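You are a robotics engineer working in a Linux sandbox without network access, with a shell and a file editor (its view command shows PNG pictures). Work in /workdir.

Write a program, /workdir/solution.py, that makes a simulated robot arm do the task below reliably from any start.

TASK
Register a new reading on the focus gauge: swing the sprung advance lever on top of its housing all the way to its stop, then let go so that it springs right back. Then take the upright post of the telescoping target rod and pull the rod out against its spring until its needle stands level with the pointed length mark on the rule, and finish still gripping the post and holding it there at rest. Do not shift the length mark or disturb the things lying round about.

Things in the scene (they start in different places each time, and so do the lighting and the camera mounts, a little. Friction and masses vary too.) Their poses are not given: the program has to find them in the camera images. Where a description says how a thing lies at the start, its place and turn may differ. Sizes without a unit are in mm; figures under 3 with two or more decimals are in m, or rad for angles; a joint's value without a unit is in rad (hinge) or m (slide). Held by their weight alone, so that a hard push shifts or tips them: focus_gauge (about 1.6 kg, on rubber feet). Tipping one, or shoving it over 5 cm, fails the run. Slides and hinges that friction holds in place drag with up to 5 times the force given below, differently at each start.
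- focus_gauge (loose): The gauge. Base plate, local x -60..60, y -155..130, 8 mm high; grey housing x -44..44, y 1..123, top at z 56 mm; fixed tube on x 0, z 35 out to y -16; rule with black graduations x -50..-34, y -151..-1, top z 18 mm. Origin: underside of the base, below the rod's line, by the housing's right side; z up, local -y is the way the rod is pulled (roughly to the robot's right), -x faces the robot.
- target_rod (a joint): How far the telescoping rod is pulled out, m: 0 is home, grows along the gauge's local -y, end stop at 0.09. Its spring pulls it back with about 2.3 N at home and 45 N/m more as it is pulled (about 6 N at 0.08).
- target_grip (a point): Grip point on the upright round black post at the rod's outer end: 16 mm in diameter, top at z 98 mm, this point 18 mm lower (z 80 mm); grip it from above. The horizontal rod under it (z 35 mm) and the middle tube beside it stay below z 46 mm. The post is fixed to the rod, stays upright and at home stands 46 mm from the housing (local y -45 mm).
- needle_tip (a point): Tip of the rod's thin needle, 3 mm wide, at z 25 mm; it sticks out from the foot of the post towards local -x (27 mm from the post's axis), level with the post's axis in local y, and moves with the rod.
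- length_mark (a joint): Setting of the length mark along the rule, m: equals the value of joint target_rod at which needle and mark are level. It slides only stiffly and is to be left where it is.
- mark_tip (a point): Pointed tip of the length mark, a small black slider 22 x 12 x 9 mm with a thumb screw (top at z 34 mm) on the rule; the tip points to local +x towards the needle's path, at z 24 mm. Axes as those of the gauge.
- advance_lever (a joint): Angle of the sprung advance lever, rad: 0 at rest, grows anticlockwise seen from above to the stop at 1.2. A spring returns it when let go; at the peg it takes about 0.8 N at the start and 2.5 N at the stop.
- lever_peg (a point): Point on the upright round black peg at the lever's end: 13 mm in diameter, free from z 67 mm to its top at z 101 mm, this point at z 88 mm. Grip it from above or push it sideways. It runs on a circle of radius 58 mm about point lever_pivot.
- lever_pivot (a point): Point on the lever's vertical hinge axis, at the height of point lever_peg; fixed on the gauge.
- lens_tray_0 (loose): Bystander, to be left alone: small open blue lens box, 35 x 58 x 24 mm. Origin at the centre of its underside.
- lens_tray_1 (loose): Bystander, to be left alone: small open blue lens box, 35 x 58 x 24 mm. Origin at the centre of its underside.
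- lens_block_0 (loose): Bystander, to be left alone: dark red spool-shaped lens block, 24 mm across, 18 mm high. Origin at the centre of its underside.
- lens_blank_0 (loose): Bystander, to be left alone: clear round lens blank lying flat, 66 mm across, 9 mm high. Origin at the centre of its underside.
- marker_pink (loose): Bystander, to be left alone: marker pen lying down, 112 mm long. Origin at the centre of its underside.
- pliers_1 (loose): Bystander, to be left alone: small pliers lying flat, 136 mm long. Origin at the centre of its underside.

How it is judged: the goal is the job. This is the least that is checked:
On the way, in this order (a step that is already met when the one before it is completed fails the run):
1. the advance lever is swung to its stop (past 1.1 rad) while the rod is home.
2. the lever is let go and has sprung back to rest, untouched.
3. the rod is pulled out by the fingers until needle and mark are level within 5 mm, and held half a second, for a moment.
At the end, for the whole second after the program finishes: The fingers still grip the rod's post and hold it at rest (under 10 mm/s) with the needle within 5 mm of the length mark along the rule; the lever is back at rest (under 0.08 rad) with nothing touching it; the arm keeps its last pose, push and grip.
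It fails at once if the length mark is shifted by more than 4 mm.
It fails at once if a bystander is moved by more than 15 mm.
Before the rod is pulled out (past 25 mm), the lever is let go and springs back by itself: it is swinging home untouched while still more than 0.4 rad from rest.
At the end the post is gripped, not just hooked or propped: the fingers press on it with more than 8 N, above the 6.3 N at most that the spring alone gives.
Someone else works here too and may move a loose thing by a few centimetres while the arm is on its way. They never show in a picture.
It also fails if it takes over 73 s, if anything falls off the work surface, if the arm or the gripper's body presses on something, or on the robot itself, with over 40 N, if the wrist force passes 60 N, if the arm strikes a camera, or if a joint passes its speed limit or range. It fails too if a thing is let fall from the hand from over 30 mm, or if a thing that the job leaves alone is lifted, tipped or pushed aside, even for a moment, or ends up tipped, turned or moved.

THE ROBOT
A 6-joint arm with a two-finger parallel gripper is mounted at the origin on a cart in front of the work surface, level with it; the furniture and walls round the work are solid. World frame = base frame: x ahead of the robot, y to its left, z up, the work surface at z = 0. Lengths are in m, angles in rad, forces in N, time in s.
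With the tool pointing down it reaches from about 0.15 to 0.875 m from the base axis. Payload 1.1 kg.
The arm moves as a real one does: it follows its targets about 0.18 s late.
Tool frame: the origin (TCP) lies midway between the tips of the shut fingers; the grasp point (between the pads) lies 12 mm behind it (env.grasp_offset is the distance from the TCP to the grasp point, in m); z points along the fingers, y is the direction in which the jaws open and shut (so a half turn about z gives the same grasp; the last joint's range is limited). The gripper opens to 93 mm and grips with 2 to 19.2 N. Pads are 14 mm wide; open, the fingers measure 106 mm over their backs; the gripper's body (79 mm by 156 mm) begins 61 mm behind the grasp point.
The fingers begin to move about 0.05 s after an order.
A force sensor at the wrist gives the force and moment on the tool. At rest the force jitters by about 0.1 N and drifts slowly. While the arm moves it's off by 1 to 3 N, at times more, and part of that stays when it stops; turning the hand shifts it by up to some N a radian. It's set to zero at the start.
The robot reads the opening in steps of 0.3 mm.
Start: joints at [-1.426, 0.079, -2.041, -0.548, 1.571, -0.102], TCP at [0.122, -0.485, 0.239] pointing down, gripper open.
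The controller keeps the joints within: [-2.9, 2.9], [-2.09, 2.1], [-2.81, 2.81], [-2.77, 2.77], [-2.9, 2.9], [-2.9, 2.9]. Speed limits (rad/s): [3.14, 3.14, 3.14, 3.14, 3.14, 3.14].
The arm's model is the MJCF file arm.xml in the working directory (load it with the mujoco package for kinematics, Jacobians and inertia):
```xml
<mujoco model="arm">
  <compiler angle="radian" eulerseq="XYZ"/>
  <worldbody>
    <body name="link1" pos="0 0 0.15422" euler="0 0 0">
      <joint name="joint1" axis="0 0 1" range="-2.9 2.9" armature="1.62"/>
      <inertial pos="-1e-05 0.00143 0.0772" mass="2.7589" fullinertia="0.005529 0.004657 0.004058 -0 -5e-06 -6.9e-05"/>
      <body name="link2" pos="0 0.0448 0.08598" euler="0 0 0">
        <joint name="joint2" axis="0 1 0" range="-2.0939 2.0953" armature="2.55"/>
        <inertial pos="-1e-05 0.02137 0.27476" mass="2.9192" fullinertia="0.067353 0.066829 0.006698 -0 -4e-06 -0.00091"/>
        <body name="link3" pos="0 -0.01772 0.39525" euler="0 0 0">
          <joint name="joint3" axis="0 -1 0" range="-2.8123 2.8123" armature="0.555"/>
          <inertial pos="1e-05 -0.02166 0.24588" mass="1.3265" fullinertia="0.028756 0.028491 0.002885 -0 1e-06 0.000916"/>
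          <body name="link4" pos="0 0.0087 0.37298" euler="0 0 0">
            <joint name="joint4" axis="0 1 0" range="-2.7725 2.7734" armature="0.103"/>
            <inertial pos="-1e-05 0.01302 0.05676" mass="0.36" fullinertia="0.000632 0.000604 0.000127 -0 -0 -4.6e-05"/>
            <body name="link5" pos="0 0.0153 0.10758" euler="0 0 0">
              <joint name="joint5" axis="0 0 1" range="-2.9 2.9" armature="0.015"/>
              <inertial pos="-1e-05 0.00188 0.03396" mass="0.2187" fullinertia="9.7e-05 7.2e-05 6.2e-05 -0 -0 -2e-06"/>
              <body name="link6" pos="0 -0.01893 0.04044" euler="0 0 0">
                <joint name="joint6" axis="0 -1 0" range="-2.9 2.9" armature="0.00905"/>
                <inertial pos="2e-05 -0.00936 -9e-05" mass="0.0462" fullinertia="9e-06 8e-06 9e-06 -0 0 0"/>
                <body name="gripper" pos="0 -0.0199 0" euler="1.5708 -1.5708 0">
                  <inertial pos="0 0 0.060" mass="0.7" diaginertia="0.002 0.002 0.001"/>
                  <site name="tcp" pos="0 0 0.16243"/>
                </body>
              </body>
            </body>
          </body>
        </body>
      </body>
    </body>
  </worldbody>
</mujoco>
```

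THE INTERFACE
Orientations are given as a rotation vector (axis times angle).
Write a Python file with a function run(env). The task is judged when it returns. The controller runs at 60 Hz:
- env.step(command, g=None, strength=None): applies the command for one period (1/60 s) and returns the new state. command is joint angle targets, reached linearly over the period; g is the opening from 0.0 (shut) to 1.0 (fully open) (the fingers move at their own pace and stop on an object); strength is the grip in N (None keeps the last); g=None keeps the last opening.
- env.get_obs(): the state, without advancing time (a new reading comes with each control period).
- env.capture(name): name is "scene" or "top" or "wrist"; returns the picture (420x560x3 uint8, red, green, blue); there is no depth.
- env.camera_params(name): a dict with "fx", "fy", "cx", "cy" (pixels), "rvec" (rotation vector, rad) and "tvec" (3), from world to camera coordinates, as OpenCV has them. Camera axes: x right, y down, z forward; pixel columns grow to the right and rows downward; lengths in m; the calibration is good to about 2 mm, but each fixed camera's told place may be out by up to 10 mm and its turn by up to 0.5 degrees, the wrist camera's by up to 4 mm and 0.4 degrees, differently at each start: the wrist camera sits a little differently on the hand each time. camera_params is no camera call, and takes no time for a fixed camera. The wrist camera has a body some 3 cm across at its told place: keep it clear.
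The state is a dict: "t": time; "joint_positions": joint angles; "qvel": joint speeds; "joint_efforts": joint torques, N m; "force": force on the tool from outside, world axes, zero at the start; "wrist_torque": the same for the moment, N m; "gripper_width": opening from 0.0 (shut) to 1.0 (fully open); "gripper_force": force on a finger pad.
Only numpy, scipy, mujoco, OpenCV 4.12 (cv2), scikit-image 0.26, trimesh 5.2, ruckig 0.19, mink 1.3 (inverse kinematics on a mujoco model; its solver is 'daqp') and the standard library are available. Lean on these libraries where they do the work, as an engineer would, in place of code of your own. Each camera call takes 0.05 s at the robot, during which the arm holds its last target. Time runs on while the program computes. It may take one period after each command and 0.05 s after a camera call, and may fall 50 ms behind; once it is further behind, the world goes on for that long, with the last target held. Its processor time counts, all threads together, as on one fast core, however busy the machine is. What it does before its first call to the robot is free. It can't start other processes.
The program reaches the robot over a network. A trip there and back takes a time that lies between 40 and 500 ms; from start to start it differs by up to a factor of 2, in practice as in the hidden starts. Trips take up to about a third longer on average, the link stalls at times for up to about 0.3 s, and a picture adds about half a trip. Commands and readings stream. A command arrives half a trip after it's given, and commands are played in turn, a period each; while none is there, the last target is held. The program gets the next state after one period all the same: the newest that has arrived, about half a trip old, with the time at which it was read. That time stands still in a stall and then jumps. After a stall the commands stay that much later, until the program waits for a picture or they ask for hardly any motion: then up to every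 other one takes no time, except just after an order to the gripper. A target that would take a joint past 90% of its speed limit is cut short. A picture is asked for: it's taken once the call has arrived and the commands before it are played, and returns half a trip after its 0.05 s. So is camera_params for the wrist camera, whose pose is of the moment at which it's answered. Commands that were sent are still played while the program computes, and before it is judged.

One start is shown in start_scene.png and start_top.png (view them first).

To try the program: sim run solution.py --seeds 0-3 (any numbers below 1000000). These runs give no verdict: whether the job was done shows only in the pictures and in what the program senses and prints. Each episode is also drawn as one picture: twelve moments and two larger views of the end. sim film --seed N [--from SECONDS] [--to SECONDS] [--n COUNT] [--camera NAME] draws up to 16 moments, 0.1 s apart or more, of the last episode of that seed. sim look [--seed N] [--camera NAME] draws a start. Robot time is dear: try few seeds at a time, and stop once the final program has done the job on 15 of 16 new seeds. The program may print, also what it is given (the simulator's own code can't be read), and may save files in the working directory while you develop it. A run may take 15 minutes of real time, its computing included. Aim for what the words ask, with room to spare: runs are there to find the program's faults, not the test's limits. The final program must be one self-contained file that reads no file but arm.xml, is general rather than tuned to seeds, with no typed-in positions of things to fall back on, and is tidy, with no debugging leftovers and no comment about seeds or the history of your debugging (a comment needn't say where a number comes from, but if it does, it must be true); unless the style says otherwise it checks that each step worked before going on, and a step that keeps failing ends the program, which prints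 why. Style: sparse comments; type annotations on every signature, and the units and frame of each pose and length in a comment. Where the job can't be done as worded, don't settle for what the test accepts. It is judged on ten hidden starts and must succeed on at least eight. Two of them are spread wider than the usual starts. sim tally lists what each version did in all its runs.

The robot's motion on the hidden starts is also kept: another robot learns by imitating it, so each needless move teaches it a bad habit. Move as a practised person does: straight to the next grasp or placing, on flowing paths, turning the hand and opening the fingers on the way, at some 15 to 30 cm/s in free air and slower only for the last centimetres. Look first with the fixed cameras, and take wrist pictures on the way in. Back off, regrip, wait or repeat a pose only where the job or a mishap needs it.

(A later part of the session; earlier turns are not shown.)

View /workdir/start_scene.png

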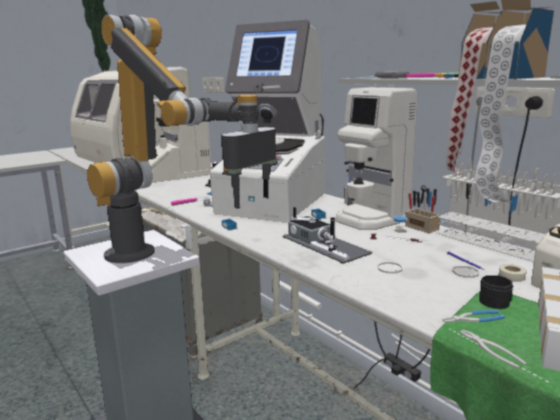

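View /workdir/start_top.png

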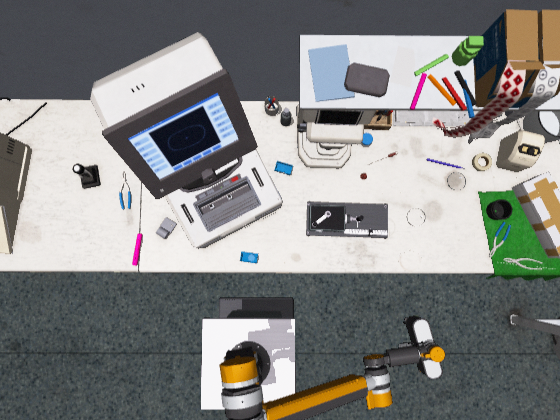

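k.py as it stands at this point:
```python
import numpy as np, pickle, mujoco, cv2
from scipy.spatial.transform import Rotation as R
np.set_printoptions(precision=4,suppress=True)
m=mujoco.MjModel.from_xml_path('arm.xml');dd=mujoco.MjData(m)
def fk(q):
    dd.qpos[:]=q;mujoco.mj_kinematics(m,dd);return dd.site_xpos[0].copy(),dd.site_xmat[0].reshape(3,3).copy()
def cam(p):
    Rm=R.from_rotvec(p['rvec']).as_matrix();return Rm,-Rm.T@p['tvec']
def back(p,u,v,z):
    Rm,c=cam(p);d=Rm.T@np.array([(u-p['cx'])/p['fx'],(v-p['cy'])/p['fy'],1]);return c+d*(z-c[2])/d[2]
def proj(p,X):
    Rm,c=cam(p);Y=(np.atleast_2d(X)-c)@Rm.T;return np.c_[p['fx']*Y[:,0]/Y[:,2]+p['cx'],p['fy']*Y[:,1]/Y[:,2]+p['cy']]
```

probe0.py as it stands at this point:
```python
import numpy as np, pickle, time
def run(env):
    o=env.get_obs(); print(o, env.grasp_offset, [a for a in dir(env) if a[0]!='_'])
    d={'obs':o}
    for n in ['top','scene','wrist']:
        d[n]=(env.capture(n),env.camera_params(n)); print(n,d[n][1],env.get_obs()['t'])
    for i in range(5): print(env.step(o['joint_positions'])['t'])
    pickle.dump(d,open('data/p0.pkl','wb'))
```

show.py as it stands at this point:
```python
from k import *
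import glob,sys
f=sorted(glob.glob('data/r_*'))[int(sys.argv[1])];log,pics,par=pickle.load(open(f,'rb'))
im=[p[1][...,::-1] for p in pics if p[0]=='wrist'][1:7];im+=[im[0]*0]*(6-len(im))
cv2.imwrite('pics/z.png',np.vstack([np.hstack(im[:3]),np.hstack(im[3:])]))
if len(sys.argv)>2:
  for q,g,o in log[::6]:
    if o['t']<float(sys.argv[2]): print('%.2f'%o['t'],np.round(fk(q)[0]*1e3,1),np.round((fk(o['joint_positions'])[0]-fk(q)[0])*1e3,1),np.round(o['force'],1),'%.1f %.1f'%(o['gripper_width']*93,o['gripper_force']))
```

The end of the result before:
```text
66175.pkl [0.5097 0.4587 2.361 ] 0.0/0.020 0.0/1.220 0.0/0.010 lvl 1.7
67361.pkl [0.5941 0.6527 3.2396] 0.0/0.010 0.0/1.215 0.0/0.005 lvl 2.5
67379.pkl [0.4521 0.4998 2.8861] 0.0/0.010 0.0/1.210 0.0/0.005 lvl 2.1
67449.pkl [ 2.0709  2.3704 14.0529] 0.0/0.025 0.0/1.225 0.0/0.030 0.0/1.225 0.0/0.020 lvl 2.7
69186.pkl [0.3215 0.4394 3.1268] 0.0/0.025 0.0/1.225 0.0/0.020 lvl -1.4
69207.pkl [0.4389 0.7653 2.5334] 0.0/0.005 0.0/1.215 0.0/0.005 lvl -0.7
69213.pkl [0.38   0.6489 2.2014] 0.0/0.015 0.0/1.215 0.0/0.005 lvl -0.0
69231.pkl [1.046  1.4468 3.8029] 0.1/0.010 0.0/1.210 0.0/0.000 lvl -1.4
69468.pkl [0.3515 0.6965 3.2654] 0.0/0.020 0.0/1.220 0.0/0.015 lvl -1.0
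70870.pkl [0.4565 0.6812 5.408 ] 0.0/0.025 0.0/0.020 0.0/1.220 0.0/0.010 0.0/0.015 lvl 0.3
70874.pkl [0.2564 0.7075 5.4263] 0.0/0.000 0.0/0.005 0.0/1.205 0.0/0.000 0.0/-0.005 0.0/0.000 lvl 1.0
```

```bash
cd /workdir; awk 'length>120{print FILENAME": "FNR}' solution.py; sed -n '1,80p;440,600p' solution.py
```

```bash
cd /workdir; sim run solution.py --seeds 1000-1007
```

```text
"""Swing and release the focus gauge's lever, then pull its rod out to the length mark.

Lengths are in m and angles in rad unless a comment says otherwise. Frames:
  world: the robot's base, z up from the work surface.
  gauge: origin under the base plate, z up, the rod is pulled along -y.
  tool:  origin at the TCP, z along the fingers, jaws along y, wrist camera on the +x side.
A hand pose is (x, y, z, yaw): the TCP, pointing down, and the heading of the tool's x axis.
A gauge pose is (x, y, yaw) of the gauge frame in the world.
"""
from __future__ import annotations

from dataclasses import dataclass, replace
from itertools import product
from typing import Any, Callable

import cv2
import mink
import mujoco
import numpy as np
from ruckig import InputParameter, Ruckig, Trajectory
from scipy.interpolate import BPoly
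from scipy.ndimage import gaussian_filter1d, map_coordinates
from scipy.optimize import least_squares
from scipy.spatial.transform import Rotation

Array = np.ndarray
Span = tuple[float, float]

PERIOD = 1 / 60  # s
ATTEMPTS = 3
JAW_SPAN = 0.093  # m, fully open
READY_GAP = 0.048  # m, between the jaws on the way to a grasp
PEG_GRIP, POST_GRIP = 6.0, 19.0  # N
BUMP_FORCE = 12.0  # N, change in wrist force that stops a guarded move
AIR_SPEED, NEAR_SPEED, WORK_SPEED = 0.28, 0.12, 0.10  # m/s
TURN_RADIUS = 0.09  # m of path that one rad of hand turn counts as

# The gauge's parts: m and rad, gauge frame.
PIVOT = np.array([0.012, 0.062])
LEVER_REST = np.radians(130.0)  # heading of the lever at rest
LEVER_STOP = 1.2
LEVER_RADIUS = 0.058
PEG_DIAMETER, PEG_GRIP_Z = 0.013, 0.090
POST_DIAMETER, POST_GRIP_Z = 0.016, 0.080
POST_HOME_Y = -0.045
ROD_TRAVEL = 0.090
CLEAR_Z = 0.125  # TCP height at which the fingers pass over peg and post

STOP_PRESS = 0.035  # rad aimed past the stop, taken up by the give of arm and grip
PULL_GIVE = 0.0012  # m by which the post stays behind the hand's target under the spring's pull
STOP_TOLERANCE, REST_TOLERANCE = 0.04, 0.06  # rad
LEVEL_TOLERANCE = 0.0025  # m, needle to mark along the rule
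LEVEL_SEARCH = 0.006  # m, how far from the hand the needle can be while the pads hold the post
DARK_LEVEL = 15.0  # grey levels added before taking ratios, to keep noise in dark parts down

# Edges run from one end (x, y, z in mm) to the other, the brighter side on the left as the camera sees them.
GAUGE_EDGES = [  # gauge frame
    ((60, 110, 5), (60, -135, 5)), ((-60, -135, 5), (-60, 110, 5)),  # plate sides
    ((50, -155, 5), (-28, -155, 5)), ((-45, 130, 5), (45, 130, 5)),  # plate ends
    ((-50, -5, 18), (-50, -148, 18)), ((-34, -148, 18), (-34, -5, 18)),  # rule sides
    ((-36, -1, 18), (-48, -1, 18)),  # rule end
    ((40, 115, 56), (40, 9, 56)), ((-40, 9, 56), (-40, 92, 56)),  # lid sides
    ((37, 5, 56), (-37, 5, 56)), ((-12, 119, 56), (37, 119, 56)),  # lid ends
]
LEVER_EDGES = [  # from the pivot's foot, x along the lever
    ((15, -6, 64.5), (45, -6, 64.5)), ((45, 6, 64.5), (15, 6, 64.5)),
]
FINGER_EDGES = [  # tool frame, the fully open fingers as measured in wrist pictures
    ((6.4, -49.2, -44), (6.4, -49.2, -8)), ((6.4, 49.2, -6), (6.4, 49.2, -45)),  # pad fronts
    ((-6.3, -46.3, -9), (-6.9, -46.4, -44)), ((-6.6, 46.7, -44), (-6.6, 46.7, -6)),  # pad rears
    ((6.1, -48.7, -3), (6.1, -46.9, -3)), ((6.6, 46.8, -3), (6.7, 48.4, -3)),  # pad tips
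    ((4.6, -46.4, -3), (-5.1, -46.3, -3)), ((-4.5, 46.2, -3), (4.6, 46.1, -3)),
    ((-8.0, -46.9, -45), (-8.2, -49.1, -45)),  # pad heel
    ((10.3, -53.3, -45), (6.0, -53.3, -4)), ((7.2, 52.5, -4), (10.7, 50.5, -45)),  # finger backs
    ((16.2, -53.4, -76), (10.3, -54.9, -50)), ((10.7, 54.6, -48), (12.7, 52.9, -62)),
    ((17.0, -73.5, -78), (17.1, -54.2, -78)),  # carriage
]


class StepFailed(Exception):

class Job:
    def __init__(self, env: Any) -> None:
        self.env = env
        self.arm = Arm(env)
        self.told = Camera.from_params(env.camera_params("wrist")).seen_from(*self.arm.tool())
        self.start_picture = env.capture("wrist")
        self.vision: WristVision | None = None
        self.gauge = np.zeros(3)  # gauge pose, set by find_gauge

    def find_gauge(self) -> None:
        self.gauge = find_gauge_from_top(self.env.capture("top"), self.env.camera_params("top"))

    def wrist_picture(self) -> tuple[Array, Array, Array]:
        """A picture with the arm at rest, and the TCP and tool axes (world) at which it was taken."""
        self.arm.settle()
        picture = self.env.capture("wrist")
        self.arm.state = self.env.get_obs()
        return picture, *self.arm.tool()

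    def look(self) -> GaugeView:
        """Locate the gauge afresh. The first look needs the fingers still fully open."""
        picture, tcp, axes = self.wrist_picture()
        if self.vision is None:
            self.vision = WristVision([self.start_picture, picture], self.told)
        view = self.vision.locate(picture, tcp, axes, self.gauge)
        self.gauge = view.gauge
        return view

    def at_peg(self, angle: float, back: float = 0.0, z: float | None = None) -> Array:
        """Hand pose (world) for the peg at this lever angle, or `back` from it on the camera's side.

        The jaws lie along the lever, so that the peg flies out sideways as soon as they part.
        """
        heading = LEVER_REST + angle
        x, y = PIVOT + rot_z(heading)[:2, :2] @ [LEVER_RADIUS, back]
        height = PEG_GRIP_Z - self.env.grasp_offset if z is None else z
        return to_world(self.gauge, np.array([x, y, height, heading - 1.5 * np.pi]))

    def at_post(self, extension: float, z: float | None = None) -> Array:
        """Hand pose (world) for the post at this rod extension, with needle and mark in the camera's view."""
        height = POST_GRIP_Z - self.env.grasp_offset if z is None else z
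        return to_world(self.gauge, np.array([0.0, POST_HOME_Y - extension, height, -0.5 * np.pi]))

    def swing(self, start: float, end: float) -> None:
        arc = np.array([self.at_peg(angle) for angle in np.linspace(start, end, 100)])
        self.arm.follow(arc + np.linspace(self.arm.pose - arc[0], np.zeros(4), len(arc)), WORK_SPEED)

    def work_lever(self) -> None:
        arm = self.arm
        arm.move(self.at_peg(0.0, 0.03, CLEAR_Z + 0.01), speed=AIR_SPEED)
        self.look()
        arm.move(self.at_peg(0.0, z=CLEAR_Z), self.at_peg(0.0), speed=NEAR_SPEED, gap=READY_GAP, guarded=True)
        arm.grip("lever's peg", PEG_DIAMETER, PEG_GRIP)
        aim = LEVER_STOP + STOP_PRESS
        self.swing(0.0, aim)
        short = LEVER_STOP - self.look().lever_angle()
        arm.check_grip("lever's peg", PEG_DIAMETER, PEG_GRIP)
        if STOP_TOLERANCE < short < 0.2:
            self.swing(aim, aim + short)
            short = LEVER_STOP - self.look().lever_angle()
        if short > STOP_TOLERANCE:
            raise StepFailed(f"the lever is {short:.2f} rad short of its stop")
        arm.release()

    def pull_rod(self) -> None:
        arm = self.arm
        arm.move(np.r_[arm.pose[:2], CLEAR_Z, arm.pose[3]], self.at_post(-0.03, CLEAR_Z), speed=0.7 * AIR_SPEED)
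        view = self.look()
        if abs(view.lever_angle()) > REST_TOLERANCE:
            raise StepFailed("the lever has not sprung back to rest")
        setting = view.mark_setting((0.0, ROD_TRAVEL))
        arm.move(self.at_post(0.0, CLEAR_Z - 0.01), self.at_post(0.0), speed=NEAR_SPEED, guarded=True)
        arm.grip("rod's post", POST_DIAMETER, POST_GRIP)
        self.level_needle(setting)
        arm.hold(0.5)
        arm.check_grip("rod's post", POST_DIAMETER, POST_GRIP)

    def level_needle(self, setting: float) -> None:
        aim, near = setting + PULL_GIVE, (setting - LEVEL_SEARCH, setting + LEVEL_SEARCH)
        for _ in range(ATTEMPTS):
            self.arm.move(self.at_post(aim), speed=WORK_SPEED)
            view = self.vision.view(*self.wrist_picture(), self.gauge)
            self.arm.check_grip("rod's post", POST_DIAMETER, POST_GRIP)
            try:
                short = view.mark_setting(near) - view.rod_extension(near)
            except StepFailed as failure:
                print(f"Holding the post at the mark's setting by the hand's place alone: {failure}.")
                return
            if abs(short) < LEVEL_TOLERANCE:
                print(f"The needle is {1000 * abs(short):.1f} mm from the mark, set to {1000 * setting:.1f} mm.")
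                return
            aim = float(np.clip(aim + short, *near))
        raise StepFailed("the needle does not come level with the mark")

    def back_off(self) -> None:
        self.arm.release()
        self.arm.move(np.r_[self.arm.pose[:2], CLEAR_Z, self.arm.pose[3]], speed=AIR_SPEED)

    def return_rod(self) -> None:
        if self.arm.holds(POST_DIAMETER, POST_GRIP):
            self.arm.move(self.at_post(0.003), speed=WORK_SPEED)
            self.arm.settle()
        self.back_off()


def attempt(step: Callable[[], None], recover: Callable[[], None] | None = None) -> None:
    for remaining in reversed(range(ATTEMPTS)):
        try:
            return step()
        except StepFailed as failure:
            if not remaining:
                raise
            print(f"Trying {step.__name__} again: {failure}.")
            if recover is not None:
                recover()


def run(env: Any) -> None:
    job = Job(env)
    try:
        attempt(job.find_gauge)
        attempt(job.work_lever, job.back_off)
        attempt(job.pull_rod, job.return_rod)
    except StepFailed as failure:
        print(f"Giving up: {failure}.")
    else:
        print("Done.")
```

```text
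seed 1000: ran (13.81 s, 0.43 s of it while the program computed)
  peaks (forces smoothed over 0.04 s; joint_speed as a share of its limit): {'wrist_N': 15.46, 'joint_speed': 0.46}
  printed:
    The needle is 0.2 mm from the mark, set to 55.6 mm.
    Done.
seed 1001: ran (14.1 s, 0.43 s of it while the program computed)
  peaks (forces smoothed over 0.04 s; joint_speed as a share of its limit): {'wrist_N': 14.12, 'joint_speed': 0.39}
  printed:
    The needle is 0.5 mm from the mark, set to 38.2 mm.
    Done.
seed 1002: ran (14.48 s, 0.5 s of it while the program computed)
  peaks (forces smoothed over 0.04 s; joint_speed as a share of its limit): {'wrist_N': 14.99, 'joint_speed': 0.39}
  printed:
    The needle is 0.9 mm from the mark, set to 48.7 mm.
    Done.
seed 1003: ran (13.76 s, 0.44 s of it while the program computed)
  peaks (forces smoothed over 0.04 s; joint_speed as a share of its limit): {'wrist_N': 12.46, 'joint_speed': 0.39}
  printed:
    The needle is 1.4 mm from the mark, set to 65.0 mm.
    Done.
seed 1004: ran (13.69 s, 0.44 s of it while the program computed)
  peaks (forces smoothed over 0.04 s; joint_speed as a share of its limit): {'wrist_N': 13.5, 'joint_speed': 0.46}
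  printed:
    The needle is 0.1 mm from the mark, set to 59.3 mm.
    Done.
seed 1005: ran (14.58 s, 0.47 s of it while the program computed)
  peaks (forces smoothed over 0.04 s; joint_speed as a share of its limit): {'wrist_N': 12.52, 'joint_speed': 0.41}
  printed:
    The needle is 0.2 mm from the mark, set to 67.8 mm.
    Done.
seed 1006: ran (14.0 s, 0.42 s of it while the program computed)
  peaks (forces smoothed over 0.04 s; joint_speed as a share of its limit): {'wrist_N': 16.25, 'joint_speed': 0.47}
  printed:
    The needle is 0.1 mm from the mark, set to 67.0 mm.
    Done.
seed 1007: ran (14.32 s, 0.44 s of it while the program computed)
  peaks (forces smoothed over 0.04 s; joint_speed as a share of its limit): {'wrist_N': 15.04, 'joint_speed': 0.42}
  printed:
    The needle is 1.2 mm from the mark, set to 58.2 mm.
    Done.
seed 1000 drawn, picture: /workdir/pics/film_21_1000.png
seed 1001 drawn, picture: /workdir/pics/film_21_1001.png
seed 1002 drawn, picture: /workdir/pics/film_21_1002.png
seed 1003 drawn, picture: /workdir/pics/film_21_1003.png
seed 1004 drawn, picture: /workdir/pics/film_21_1004.png
seed 1005 drawn, picture: /workdir/pics/film_21_1005.png
seed 1006 drawn, picture: /workdir/pics/film_21_1006.png
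seed 1007 drawn, picture: /workdir/pics/film_21_1007.png
8 run
```

```bash
cd /workdir; python - <<'E'
from k import *
d=pickle.load(open('data/p0.pkl','rb'));im,p=d['scene']
b=cv2.resize(im[80:260,190:430,::-1],None,fx=6,fy=6,interpolation=cv2.INTER_CUBIC)
for xy in [(.525,-.115),(.69,-.27),(.40,.17)]:
  for z in np.arange(0,.31,.05):
    u=(proj(p,np.r_[xy,z])[0]-[190,80]+.5)*6;cv2.circle(b,tuple(u.astype(int)),3,(0,0,255),-1);cv2.putText(b,'%d'%round(z*1e3),tuple(u.astype(int)+5),0,.5,(0,0,255))
cv2.imwrite('pics/z.png',b)
E
```

View /workdir/pics/z.png

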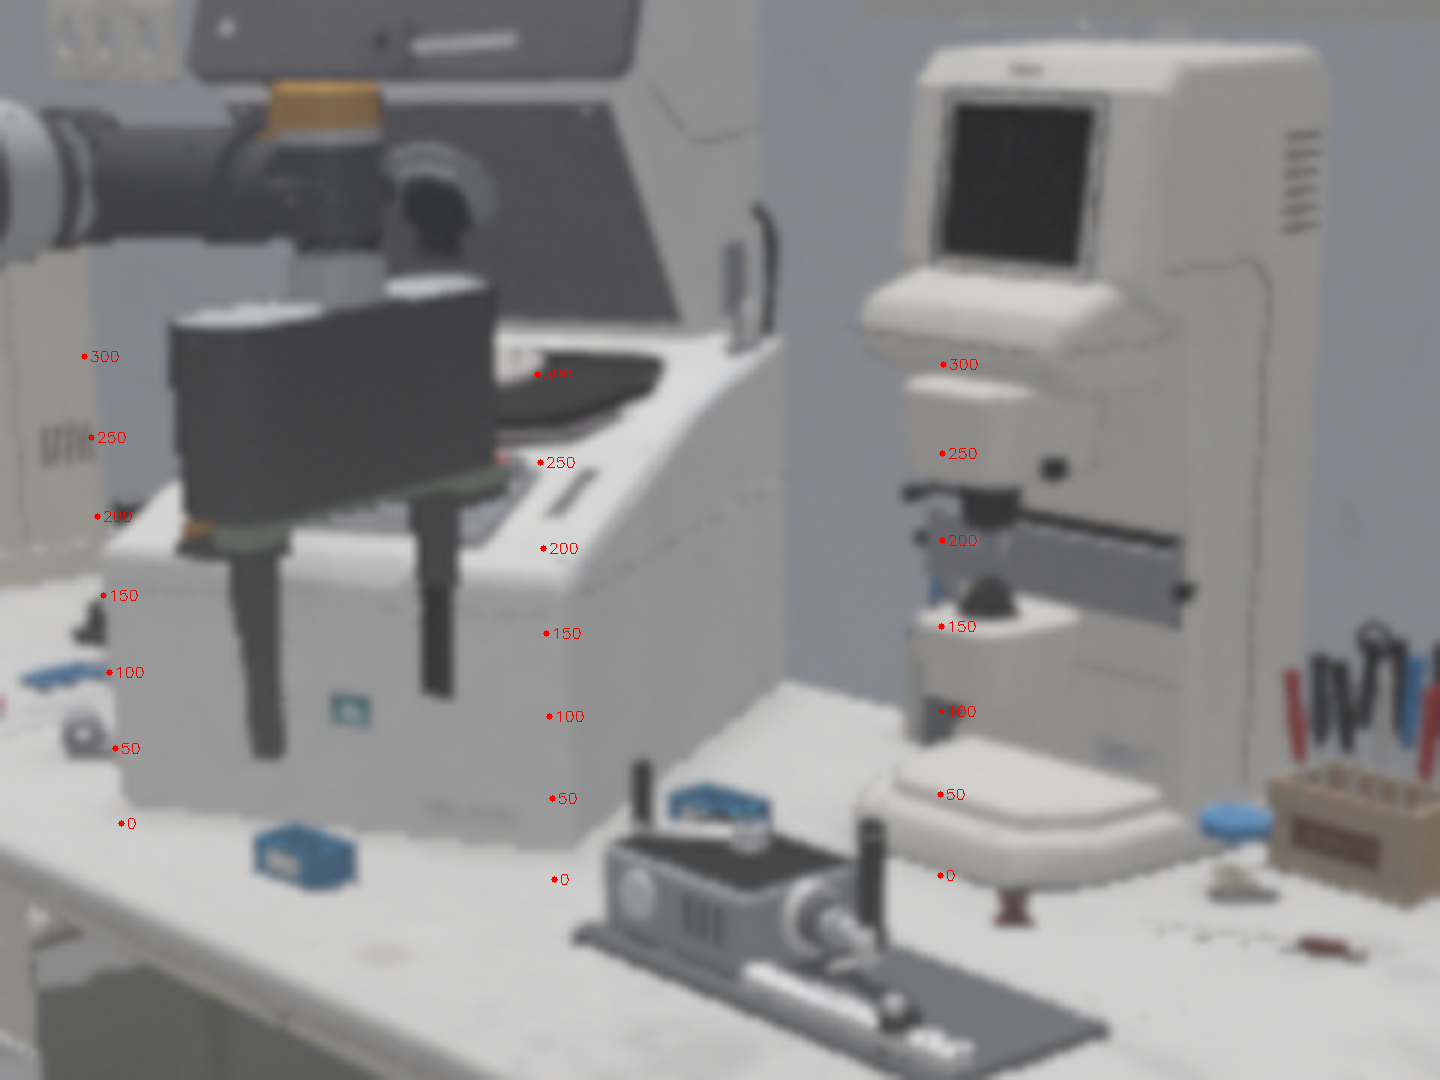

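```bash
cd /workdir; python - <<'E'
s=open('solution.py').read()
def rep(a,b):
    global s
    assert s.count(a)==1,a
    s=s.replace(a,b)
rep('''        The jaws lie along the lever, so that the peg flies out sideways as soon as they part.
        """
        heading = LEVER_REST + angle
        x, y = PIVOT + rot_z(heading)[:2, :2] @ [LEVER_RADIUS, back]
''','''        The hand turns with the lever. At rest it is well ahead, which keeps its body over the gauge; at the
        stop the jaws lie nearly along the lever, so that the peg flies out sideways as soon as they part.
        """
        heading = LEVER_REST + angle
        yaw = heading - 1.5 * np.pi + np.interp(angle, (0.0, LEVER_STOP), JAW_LEAD)
        x, y = PIVOT + LEVER_RADIUS * rot_z(heading)[:2, 0] + back * rot_z(yaw)[:2, 0]
''')
rep("np.array([x, y, height, heading - 1.5 * np.pi])","np.array([x, y, height, yaw])")
rep("STOP_PRESS = ","JAW_LEAD = (0.6, 0.3)  # rad by which the jaws' line is ahead of the lever, at rest and at the stop\nSTOP_PRESS = ")
open('solution.py','w').write(s)
E
(cat solution.py; echo EXTRA=0; cat wrap.py) > dev.py; sim run dev.py --seeds 7,11; python show.py -1 8 | sed -n '40,72p'
```

View /workdir/pics/z.png

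```text
seed 7: ran (13.77 s, 0.36 s of it while the program computed)
  peaks (forces smoothed over 0.04 s; joint_speed as a share of its limit): {'wrist_N': 13.11, 'joint_speed': 0.41}
  printed:
       find_gauge [ 545.  -330.    69.8] t=0.37
       look ([539.3, -328.5, 64.9], [-0.9, 0.6, 0.0, -5.5, -0.7, 1.3], 133) t=3.14
       look ([539.0, -328.5, 64.7], [-0.7, 0.5, 0.1, -4.0, -1.0, 1.3], 133) t=6.75
       lever_angle 1.195 t=6.75
       look ([539.2, -328.8, 63.1], [-0.9, 0.9, -0.0, -5.8, 1.4, 0.6], 133) t=8.71
       lever_angle 0.005 t=8.71
       mark_setting 0.0466 t=8.71
       mark_setting 0.0465 t=11.90
       rod_extension 0.0469 t=11.90
    The needle is 0.4 mm from the mark, set to 46.6 mm.
    Done.
seed 11: ran (13.74 s, 0.42 s of it while the program computed)
  peaks (forces smoothed over 0.04 s; joint_speed as a share of its limit): {'wrist_N': 12.57, 'joint_speed': 0.4}
  printed:
       find_gauge [ 540.  -305.   -69.8] t=0.41
       look ([553.5, -301.5, -35.8], [2.7, -0.6, -2.1, -2.2, 6.6, 3.9], 133) t=3.33
       look ([553.4, -301.7, -33.1], [2.4, -1.0, -1.8, -3.5, 4.6, 6.2], 133) t=6.96
       lever_angle 1.195 t=6.96
       look ([553.5, -301.9, -37.4], [2.5, -0.7, -2.1, -3.8, 6.3, 4.2], 133) t=8.93
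       lever_angle 0.0 t=8.93
       mark_setting 0.0405 t=8.93
       mark_setting 0.0407 t=11.88
       rod_extension 0.0395 t=11.88
    The needle is 1.2 mm from the mark, set to 40.5 mm.
    Done.
seed 7 drawn, picture: /workdir/pics/film_23_7.png
seed 11 drawn, picture: /workdir/pics/film_23_11.png
2 run
4.53 [ 507.1 -223.9   78.5] [ 0.  -0.1  0.6] [ 0.2 -0.1 -0. ] 48.1 0.0
4.62 [ 507.1 -223.9   78.5] [ 0.1 -0.1  0.4] [-0.1  0.1  0.2] 36.1 0.0
4.72 [ 507.1 -223.9   78.5] [ 0.1 -0.1  0.3] [0.4 0.  0.3] 12.6 6.0
4.83 [ 507.  -224.    78.5] [0.3 0.  0.3] [-0.2  0.2  0.6] 12.6 6.0
4.92 [ 506.1 -224.9   78.5] [1.1 0.9 0.3] [-0.4  0.3  1.3] 12.6 6.0
5.03 [ 504.  -227.2   78.5] [3.2 3.1 0.3] [ 0.1 -0.2  1.5] 12.6 6.0
5.12 [ 500.7 -231.2   78.5] [6.2 6.8 0.2] [-1.   1.2  4.9] 12.6 6.0
5.22 [ 496.7 -237.3   78.5] [ 8.6 11.4  0.1] [-3.   3.3  8.8] 12.6 6.0
5.33 [ 493.1 -244.9   78.5] [ 9.3 15.7  0. ] [-4.3  4.7  9.5] 12.6 6.0
5.42 [ 490.6 -253.1   78.5] [ 8.1 18.7 -0.1] [-5.2  5.4 10.3] 12.6 6.0
5.53 [ 489.4 -261.6   78.5] [ 5.6 20.2 -0.2] [-6.1  5.6 10.8] 12.6 6.0
5.62 [ 489.4 -270.1   78.5] [ 2.6 21.2 -0.1] [-1.2  3.1  3.7] 12.6 6.0
5.72 [ 490.5 -278.    78.5] [-0.3 20.8 -0.1] [-4.6  3.8  6. ] 12.6 6.0
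5.83 [ 492.2 -284.1   78.5] [-2.6 18.3 -0.1] [-6.   2.4  6.9] 12.6 6.0
5.92 [ 493.6 -288.    78.5] [-3.5 14.1 -0.1] [-4.9  2.1  5.3] 12.6 6.0
6.03 [ 494.2 -289.5   78.5] [-2.9  9.1 -0.1] [-4.2  2.3  5.9] 12.6 6.0
6.12 [ 494.4 -289.9   78.5] [-1.8  5.1 -0.1] [-4.   2.3  5.1] 12.6 6.0
6.22 [ 494.4 -289.9   78.5] [-1.   3.  -0.1] [-3.8  2.4  5.4] 12.6 6.0
6.33 [ 494.4 -289.9   78.5] [-0.6  1.9 -0.1] [-3.8  2.3  5.7] 12.6 6.0
6.42 [ 494.4 -289.9   78.5] [-0.5  1.6 -0.1] [-3.8  2.4  5.6] 12.6 6.0
6.77 [ 494.4 -289.9   78.5] [-0.4  1.4 -0.1] [-3.7  2.3  5.7] 12.6 6.0
6.87 [ 494.4 -289.9   78.5] [-0.3  1.5 -0.1] [-0.5  1.6  1.6] 13.2 0.7
6.97 [ 494.4 -289.9   78.5] [-0.4  1.4 -0.8] [-0.3  0.1  0.3] 33.4 0.0
7.07 [ 494.4 -289.9   78.7] [-0.2  0.9 -0.9] [-0.4  0.1  0.1] 46.3 0.0
7.17 [ 494.5 -289.9   80.9] [-0.2  0.5 -2.9] [-0.2  0.1  0.1] 47.8 0.0
7.27 [ 494.9 -290.4   87.2] [-0.7  0.9 -9.2] [-0.2  0.2  0.5] 48.1 0.0
7.37 [ 497.  -292.9   97.9] [ -3.2   3.5 -18.7] [-0.2  0.7 -0.4] 48.1 0.0
7.47 [ 502.9 -299.8  109.9] [ -8.4   9.6 -24.7] [-0.1 -0.1 -0.6] 48.1 0.0
7.57 [ 512.3 -310.9  118.5] [-15.1  17.8 -23. ] [-0.1  0.4  0.5] 48.1 0.0
7.67 [ 522.5 -322.9  122.9] [-19.6  23.4 -16.2] [-0.3  1.5 -0.6] 48.1 0.0
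7.77 [ 531.1 -333.   124.5] [-19.7  23.8  -7.7] [0.6 0.1 0.4] 48.1 0.0
7.87 [ 536.8 -339.7  124.9] [-16.   19.5  -1.9] [0.8 0.9 0.9] 48.1 0.0
7.97 [ 539.4 -342.7  125. ] [-10.6  12.8   0.6] [ 0.  -0.3  1.2] 48.1 0.0
```

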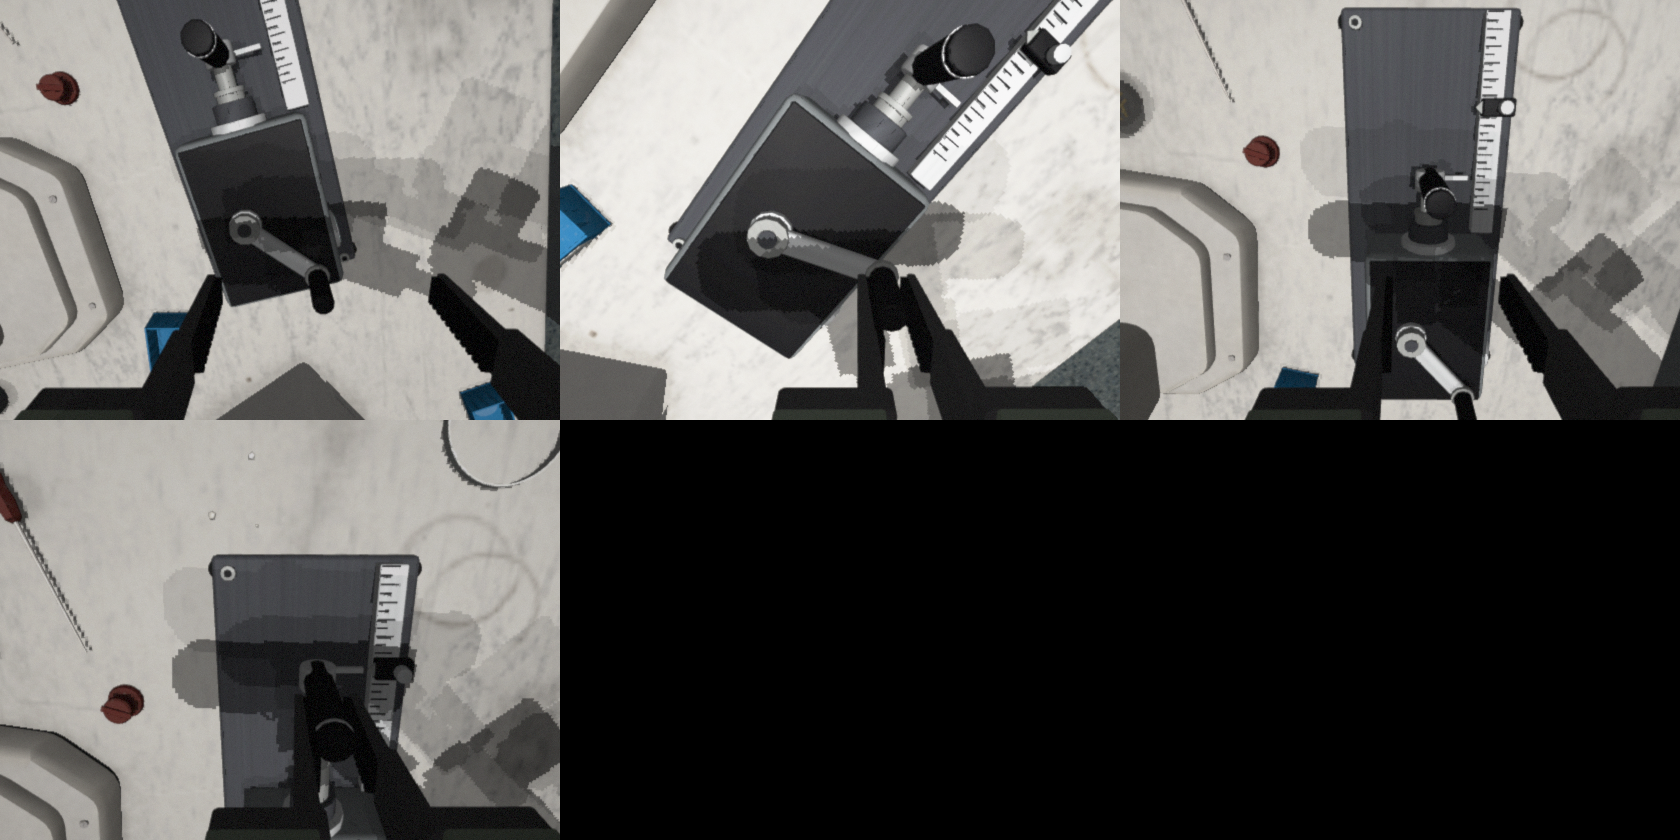

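```bash
cd /workdir; sed -i 's/^STOP_PRESS = .*/STOP_PRESS = 0.065  # rad aimed past the stop, taken up by the give of the arm and the peg rolling on the pads/' solution.py; (cat solution.py; echo EXTRA=0; cat wrap.py) > dev.py; sim run dev.py --seeds 11; python show.py -1 8 | sed -n '53,64p'; sim film --seed 11 --from 6.9 --to 7.6 --n 8 --camera wrist
```

```text
seed 11: ran (13.75 s, 0.4 s of it while the program computed)
  peaks (forces smoothed over 0.04 s; joint_speed as a share of its limit): {'wrist_N': 12.58, 'joint_speed': 0.42}
  printed:
       find_gauge [ 540.  -305.   -69.8] t=0.41
       look ([553.5, -301.5, -35.8], [2.7, -0.6, -2.1, -2.2, 6.6, 3.9], 133) t=3.33
       look ([553.3, -301.5, -32.9], [2.4, -1.1, -1.8, -3.8, 4.4, 6.3], 133) t=6.98
       lever_angle 1.21 t=6.98
       look ([553.5, -301.9, -36.9], [2.5, -0.6, -2.0, -3.4, 6.4, 4.4], 133) t=8.93
       lever_angle 0.0 t=8.93
       mark_setting 0.0406 t=8.93
       mark_setting 0.0408 t=11.88
       rod_extension 0.0397 t=11.88
    The needle is 1.1 mm from the mark, set to 40.6 mm.
    Done.
seed 11 drawn, picture: /workdir/pics/film_24_11.png
1 run
5.93 [ 509.9 -245.4   78.5] [ 2.4 21.9 -0.4] [-0.5  3.3  3.5] 12.6 6.0
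6.03 [ 511.  -252.4   78.5] [-0.5 20.8 -0.4] [-3.2  2.4  4.1] 12.6 6.0
6.13 [ 512.3 -257.2   78.5] [-2.3 17.2 -0.4] [-3.3  2.8  5.3] 12.6 6.0
6.23 [ 513.  -259.3   78.5] [-2.5 11.9 -0.4] [-3.6  2.   4.7] 12.6 6.0
6.33 [ 513.3 -260.1   78.5] [-1.9  7.2 -0.4] [-3.   1.5  4.2] 12.6 6.0
6.43 [ 513.3 -260.2   78.5] [-1.1  4.2 -0.4] [-3.3  2.7  4.4] 12.6 6.0
6.53 [ 513.3 -260.2   78.5] [-0.6  2.6 -0.4] [-3.3  2.4  4.4] 12.6 6.0
6.63 [ 513.3 -260.2   78.5] [-0.3  1.7 -0.4] [-3.4  4.1  4.9] 12.6 6.0
6.73 [ 513.3 -260.2   78.5] [-0.3  1.6 -0.4] [-4.2  5.2  5.6] 12.6 6.0
7.05 [ 513.3 -260.2   78.5] [-0.3  1.6 -0.4] [-4.5  5.3  5.7] 12.6 6.0
7.15 [ 513.3 -260.2   78.5] [-0.1  1.4 -0.5] [0.2 0.6 0.2] 19.2 0.0
7.25 [ 513.3 -260.2   78.5] [-0.2  0.3 -0.6] [0.  0.3 0.3] 41.8 0.0
picture: /workdir/pics/part_1_11.png
```

View /workdir/pics/part_1_11.png

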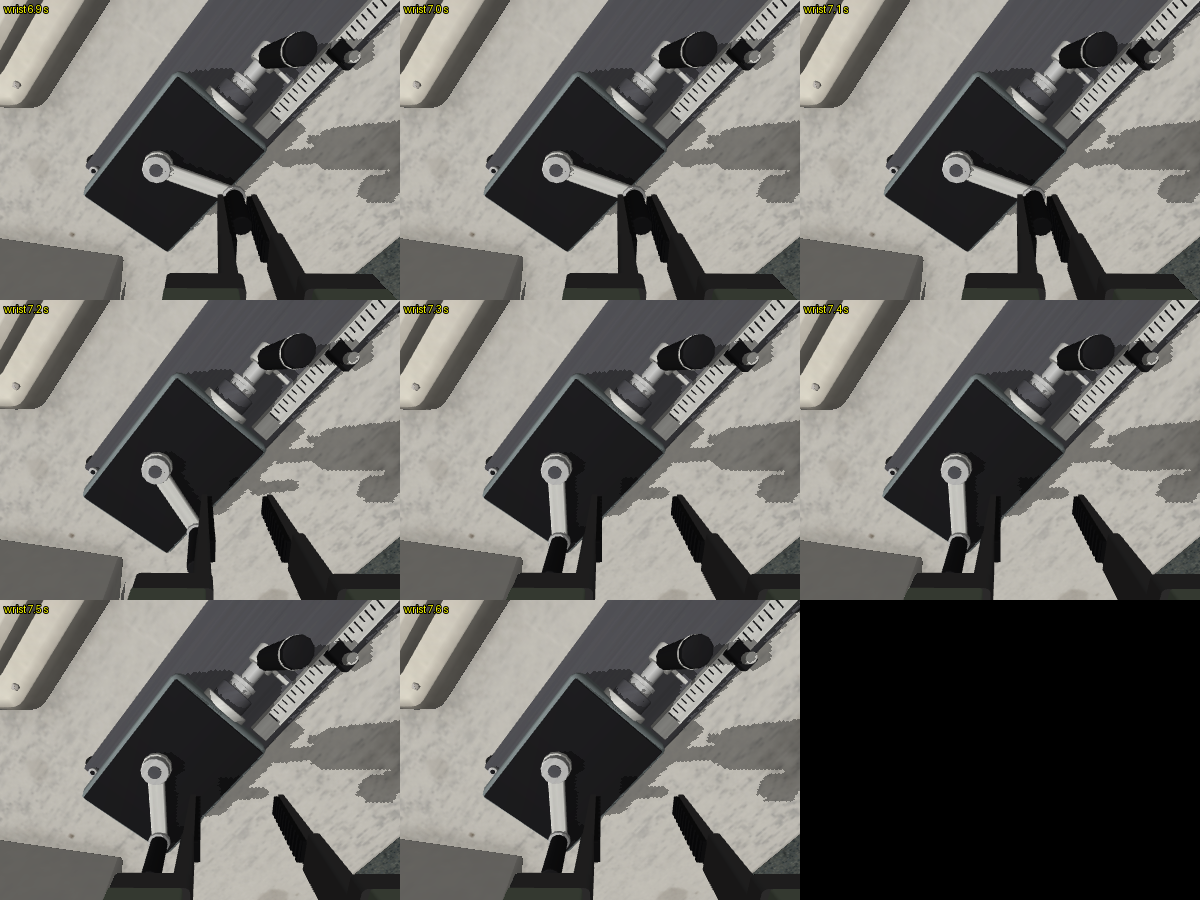

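```bash
cd /workdir; sim run solution.py --seeds 2000-2015 | grep -v 'printed:'; sim tally | tail -8
```

```text
seed 2000: ran (14.17 s, 0.44 s of it while the program computed)
  peaks (forces smoothed over 0.04 s; joint_speed as a share of its limit): {'wrist_N': 13.42, 'joint_speed': 0.44}
    The needle is 0.4 mm from the mark, set to 60.3 mm.
    Done.
seed 2001: ran (14.27 s, 0.48 s of it while the program computed)
  peaks (forces smoothed over 0.04 s; joint_speed as a share of its limit): {'wrist_N': 12.82, 'joint_speed': 0.46}
    The needle is 0.4 mm from the mark, set to 51.6 mm.
    Done.
seed 2002: ran (14.11 s, 0.44 s of it while the program computed)
  peaks (forces smoothed over 0.04 s; joint_speed as a share of its limit): {'wrist_N': 13.12, 'joint_speed': 0.43}
    The needle is 1.0 mm from the mark, set to 61.6 mm.
    Done.
seed 2003: ran (14.44 s, 0.5 s of it while the program computed)
  peaks (forces smoothed over 0.04 s; joint_speed as a share of its limit): {'wrist_N': 12.03, 'joint_speed': 0.47}
    The needle is 0.4 mm from the mark, set to 74.0 mm.
    Done.
seed 2004: ran (13.7 s, 0.46 s of it while the program computed)
  peaks (forces smoothed over 0.04 s; joint_speed as a share of its limit): {'wrist_N': 13.17, 'joint_speed': 0.46}
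    The needle is 0.6 mm from the mark, set to 56.6 mm.
    Done.
seed 2005: ran (13.39 s, 0.37 s of it while the program computed)
  peaks (forces smoothed over 0.04 s; joint_speed as a share of its limit): {'wrist_N': 13.07, 'joint_speed': 0.46}
    The needle is 1.0 mm from the mark, set to 35.4 mm.
    Done.
seed 2006: ran (21.32 s, 0.56 s of it while the program computed)
  peaks (forces smoothed over 0.04 s; joint_speed as a share of its limit): {'wrist_N': 13.19, 'joint_speed': 0.44}
    Trying work_lever again: the fingers do not hold the lever's peg (gap 4.8 mm, 0.0 N).
    Trying work_lever again: the fingers do not hold the lever's peg (gap 4.8 mm, 0.0 N).
    The needle is 0.1 mm from the mark, set to 46.4 mm.
    Done.
seed 2007: ran (14.29 s, 0.46 s of it while the program computed)
  peaks (forces smoothed over 0.04 s; joint_speed as a share of its limit): {'wrist_N': 13.22, 'joint_speed': 0.45}
    The needle is 0.4 mm from the mark, set to 46.2 mm.
    Done.
seed 2008: ran (14.46 s, 0.48 s of it while the program computed)
  peaks (forces smoothed over 0.04 s; joint_speed as a share of its limit): {'wrist_N': 13.35, 'joint_speed': 0.42}
    The needle is 0.3 mm from the mark, set to 45.1 mm.
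    Done.
seed 2009: ran (13.92 s, 0.45 s of it while the program computed)
  peaks (forces smoothed over 0.04 s; joint_speed as a share of its limit): {'wrist_N': 12.71, 'joint_speed': 0.43}
    The needle is 0.4 mm from the mark, set to 48.4 mm.
    Done.
seed 2010: ran (13.93 s, 0.48 s of it while the program computed)
  peaks (forces smoothed over 0.04 s; joint_speed as a share of its limit): {'wrist_N': 13.04, 'joint_speed': 0.43}
    The needle is 1.1 mm from the mark, set to 69.3 mm.
    Done.
seed 2011: ran (13.84 s, 0.44 s of it while the program computed)
  peaks (forces smoothed over 0.04 s; joint_speed as a share of its limit): {'wrist_N': 13.39, 'joint_speed': 0.43}
    The needle is 1.7 mm from the mark, set to 60.3 mm.
    Done.
seed 2012: ran (13.49 s, 0.44 s of it while the program computed)
  peaks (forces smoothed over 0.04 s; joint_speed as a share of its limit): {'wrist_N': 11.98, 'joint_speed': 0.44}
    The needle is 1.0 mm from the mark, set to 68.8 mm.
    Done.
seed 2013: ran (14.4 s, 0.47 s of it while the program computed)
  peaks (forces smoothed over 0.04 s; joint_speed as a share of its limit): {'wrist_N': 11.97, 'joint_speed': 0.46}
    The needle is 0.6 mm from the mark, set to 68.2 mm.
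    Done.
seed 2014: ran (14.53 s, 0.48 s of it while the program computed)
  peaks (forces smoothed over 0.04 s; joint_speed as a share of its limit): {'wrist_N': 13.22, 'joint_speed': 0.44}
    The needle is 0.0 mm from the mark, set to 66.3 mm.
    Done.
seed 2015: ran (13.37 s, 0.51 s of it while the program computed)
  peaks (forces smoothed over 0.04 s; joint_speed as a share of its limit): {'wrist_N': 13.72, 'joint_speed': 0.47}
    The needle is 0.6 mm from the mark, set to 40.7 mm.
    Done.
seed 2000 drawn, picture: /workdir/pics/film_40_2000.png
seed 2001 drawn, picture: /workdir/pics/film_40_2001.png
seed 2002 drawn, picture: /workdir/pics/film_40_2002.png
seed 2003 drawn, picture: /workdir/pics/film_40_2003.png
seed 2004 drawn, picture: /workdir/pics/film_40_2004.png
seed 2005 drawn, picture: /workdir/pics/film_40_2005.png
seed 2006 drawn, picture: /workdir/pics/film_40_2006.png
seed 2007 drawn, picture: /workdir/pics/film_40_2007.png
seed 2008 drawn, picture: /workdir/pics/film_40_2008.png
seed 2009 drawn, picture: /workdir/pics/film_40_2009.png
seed 2010 drawn, picture: /workdir/pics/film_40_2010.png
seed 2011 drawn, picture: /workdir/pics/film_40_2011.png
seed 2012 drawn, picture: /workdir/pics/film_40_2012.png
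seed 2013 drawn, picture: /workdir/pics/film_40_2013.png
seed 2014 drawn, picture: /workdir/pics/film_40_2014.png
seed 2015 drawn, picture: /workdir/pics/film_40_2015.png
16 run
version 3, dev.py: 1 runs, on seeds 0; peak wrist force 16 N, highest fall 0 mm, largest shift of a thing to be left alone 35 mm
version 4, dev.py: 3 runs, on seeds 15,17,20; peak wrist force 15 N, highest fall 0 mm, largest shift of a thing to be left alone 4 mm
version 5, dev.py: 5 runs, on seeds 20,23-26; peak wrist force 16 N, highest fall 0 mm, largest shift of a thing to be left alone 1 mm
version 6, dev.py: 2 runs, on seeds 11,14; peak wrist force 13 N, highest fall 0 mm, largest shift of a thing to be left alone 0 mm
version 7, solution.py: 8 runs, on seeds 1000-1007; peak wrist force 16 N, highest fall 0 mm, largest shift of a thing to be left alone 0 mm
version 8, dev.py: 2 runs, on seeds 7,11; peak wrist force 13 N, highest fall 0 mm, largest shift of a thing to be left alone 0 mm
version 9, dev.py: 1 runs, on seeds 11; peak wrist force 13 N, highest fall 0 mm, largest shift of a thing to be left alone 0 mm
version 10, solution.py as it stands: 16 runs, on seeds 2000-2015; peak wrist force 14 N, highest fall 0 mm, largest shift of a thing to be left alone 0 mm
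```

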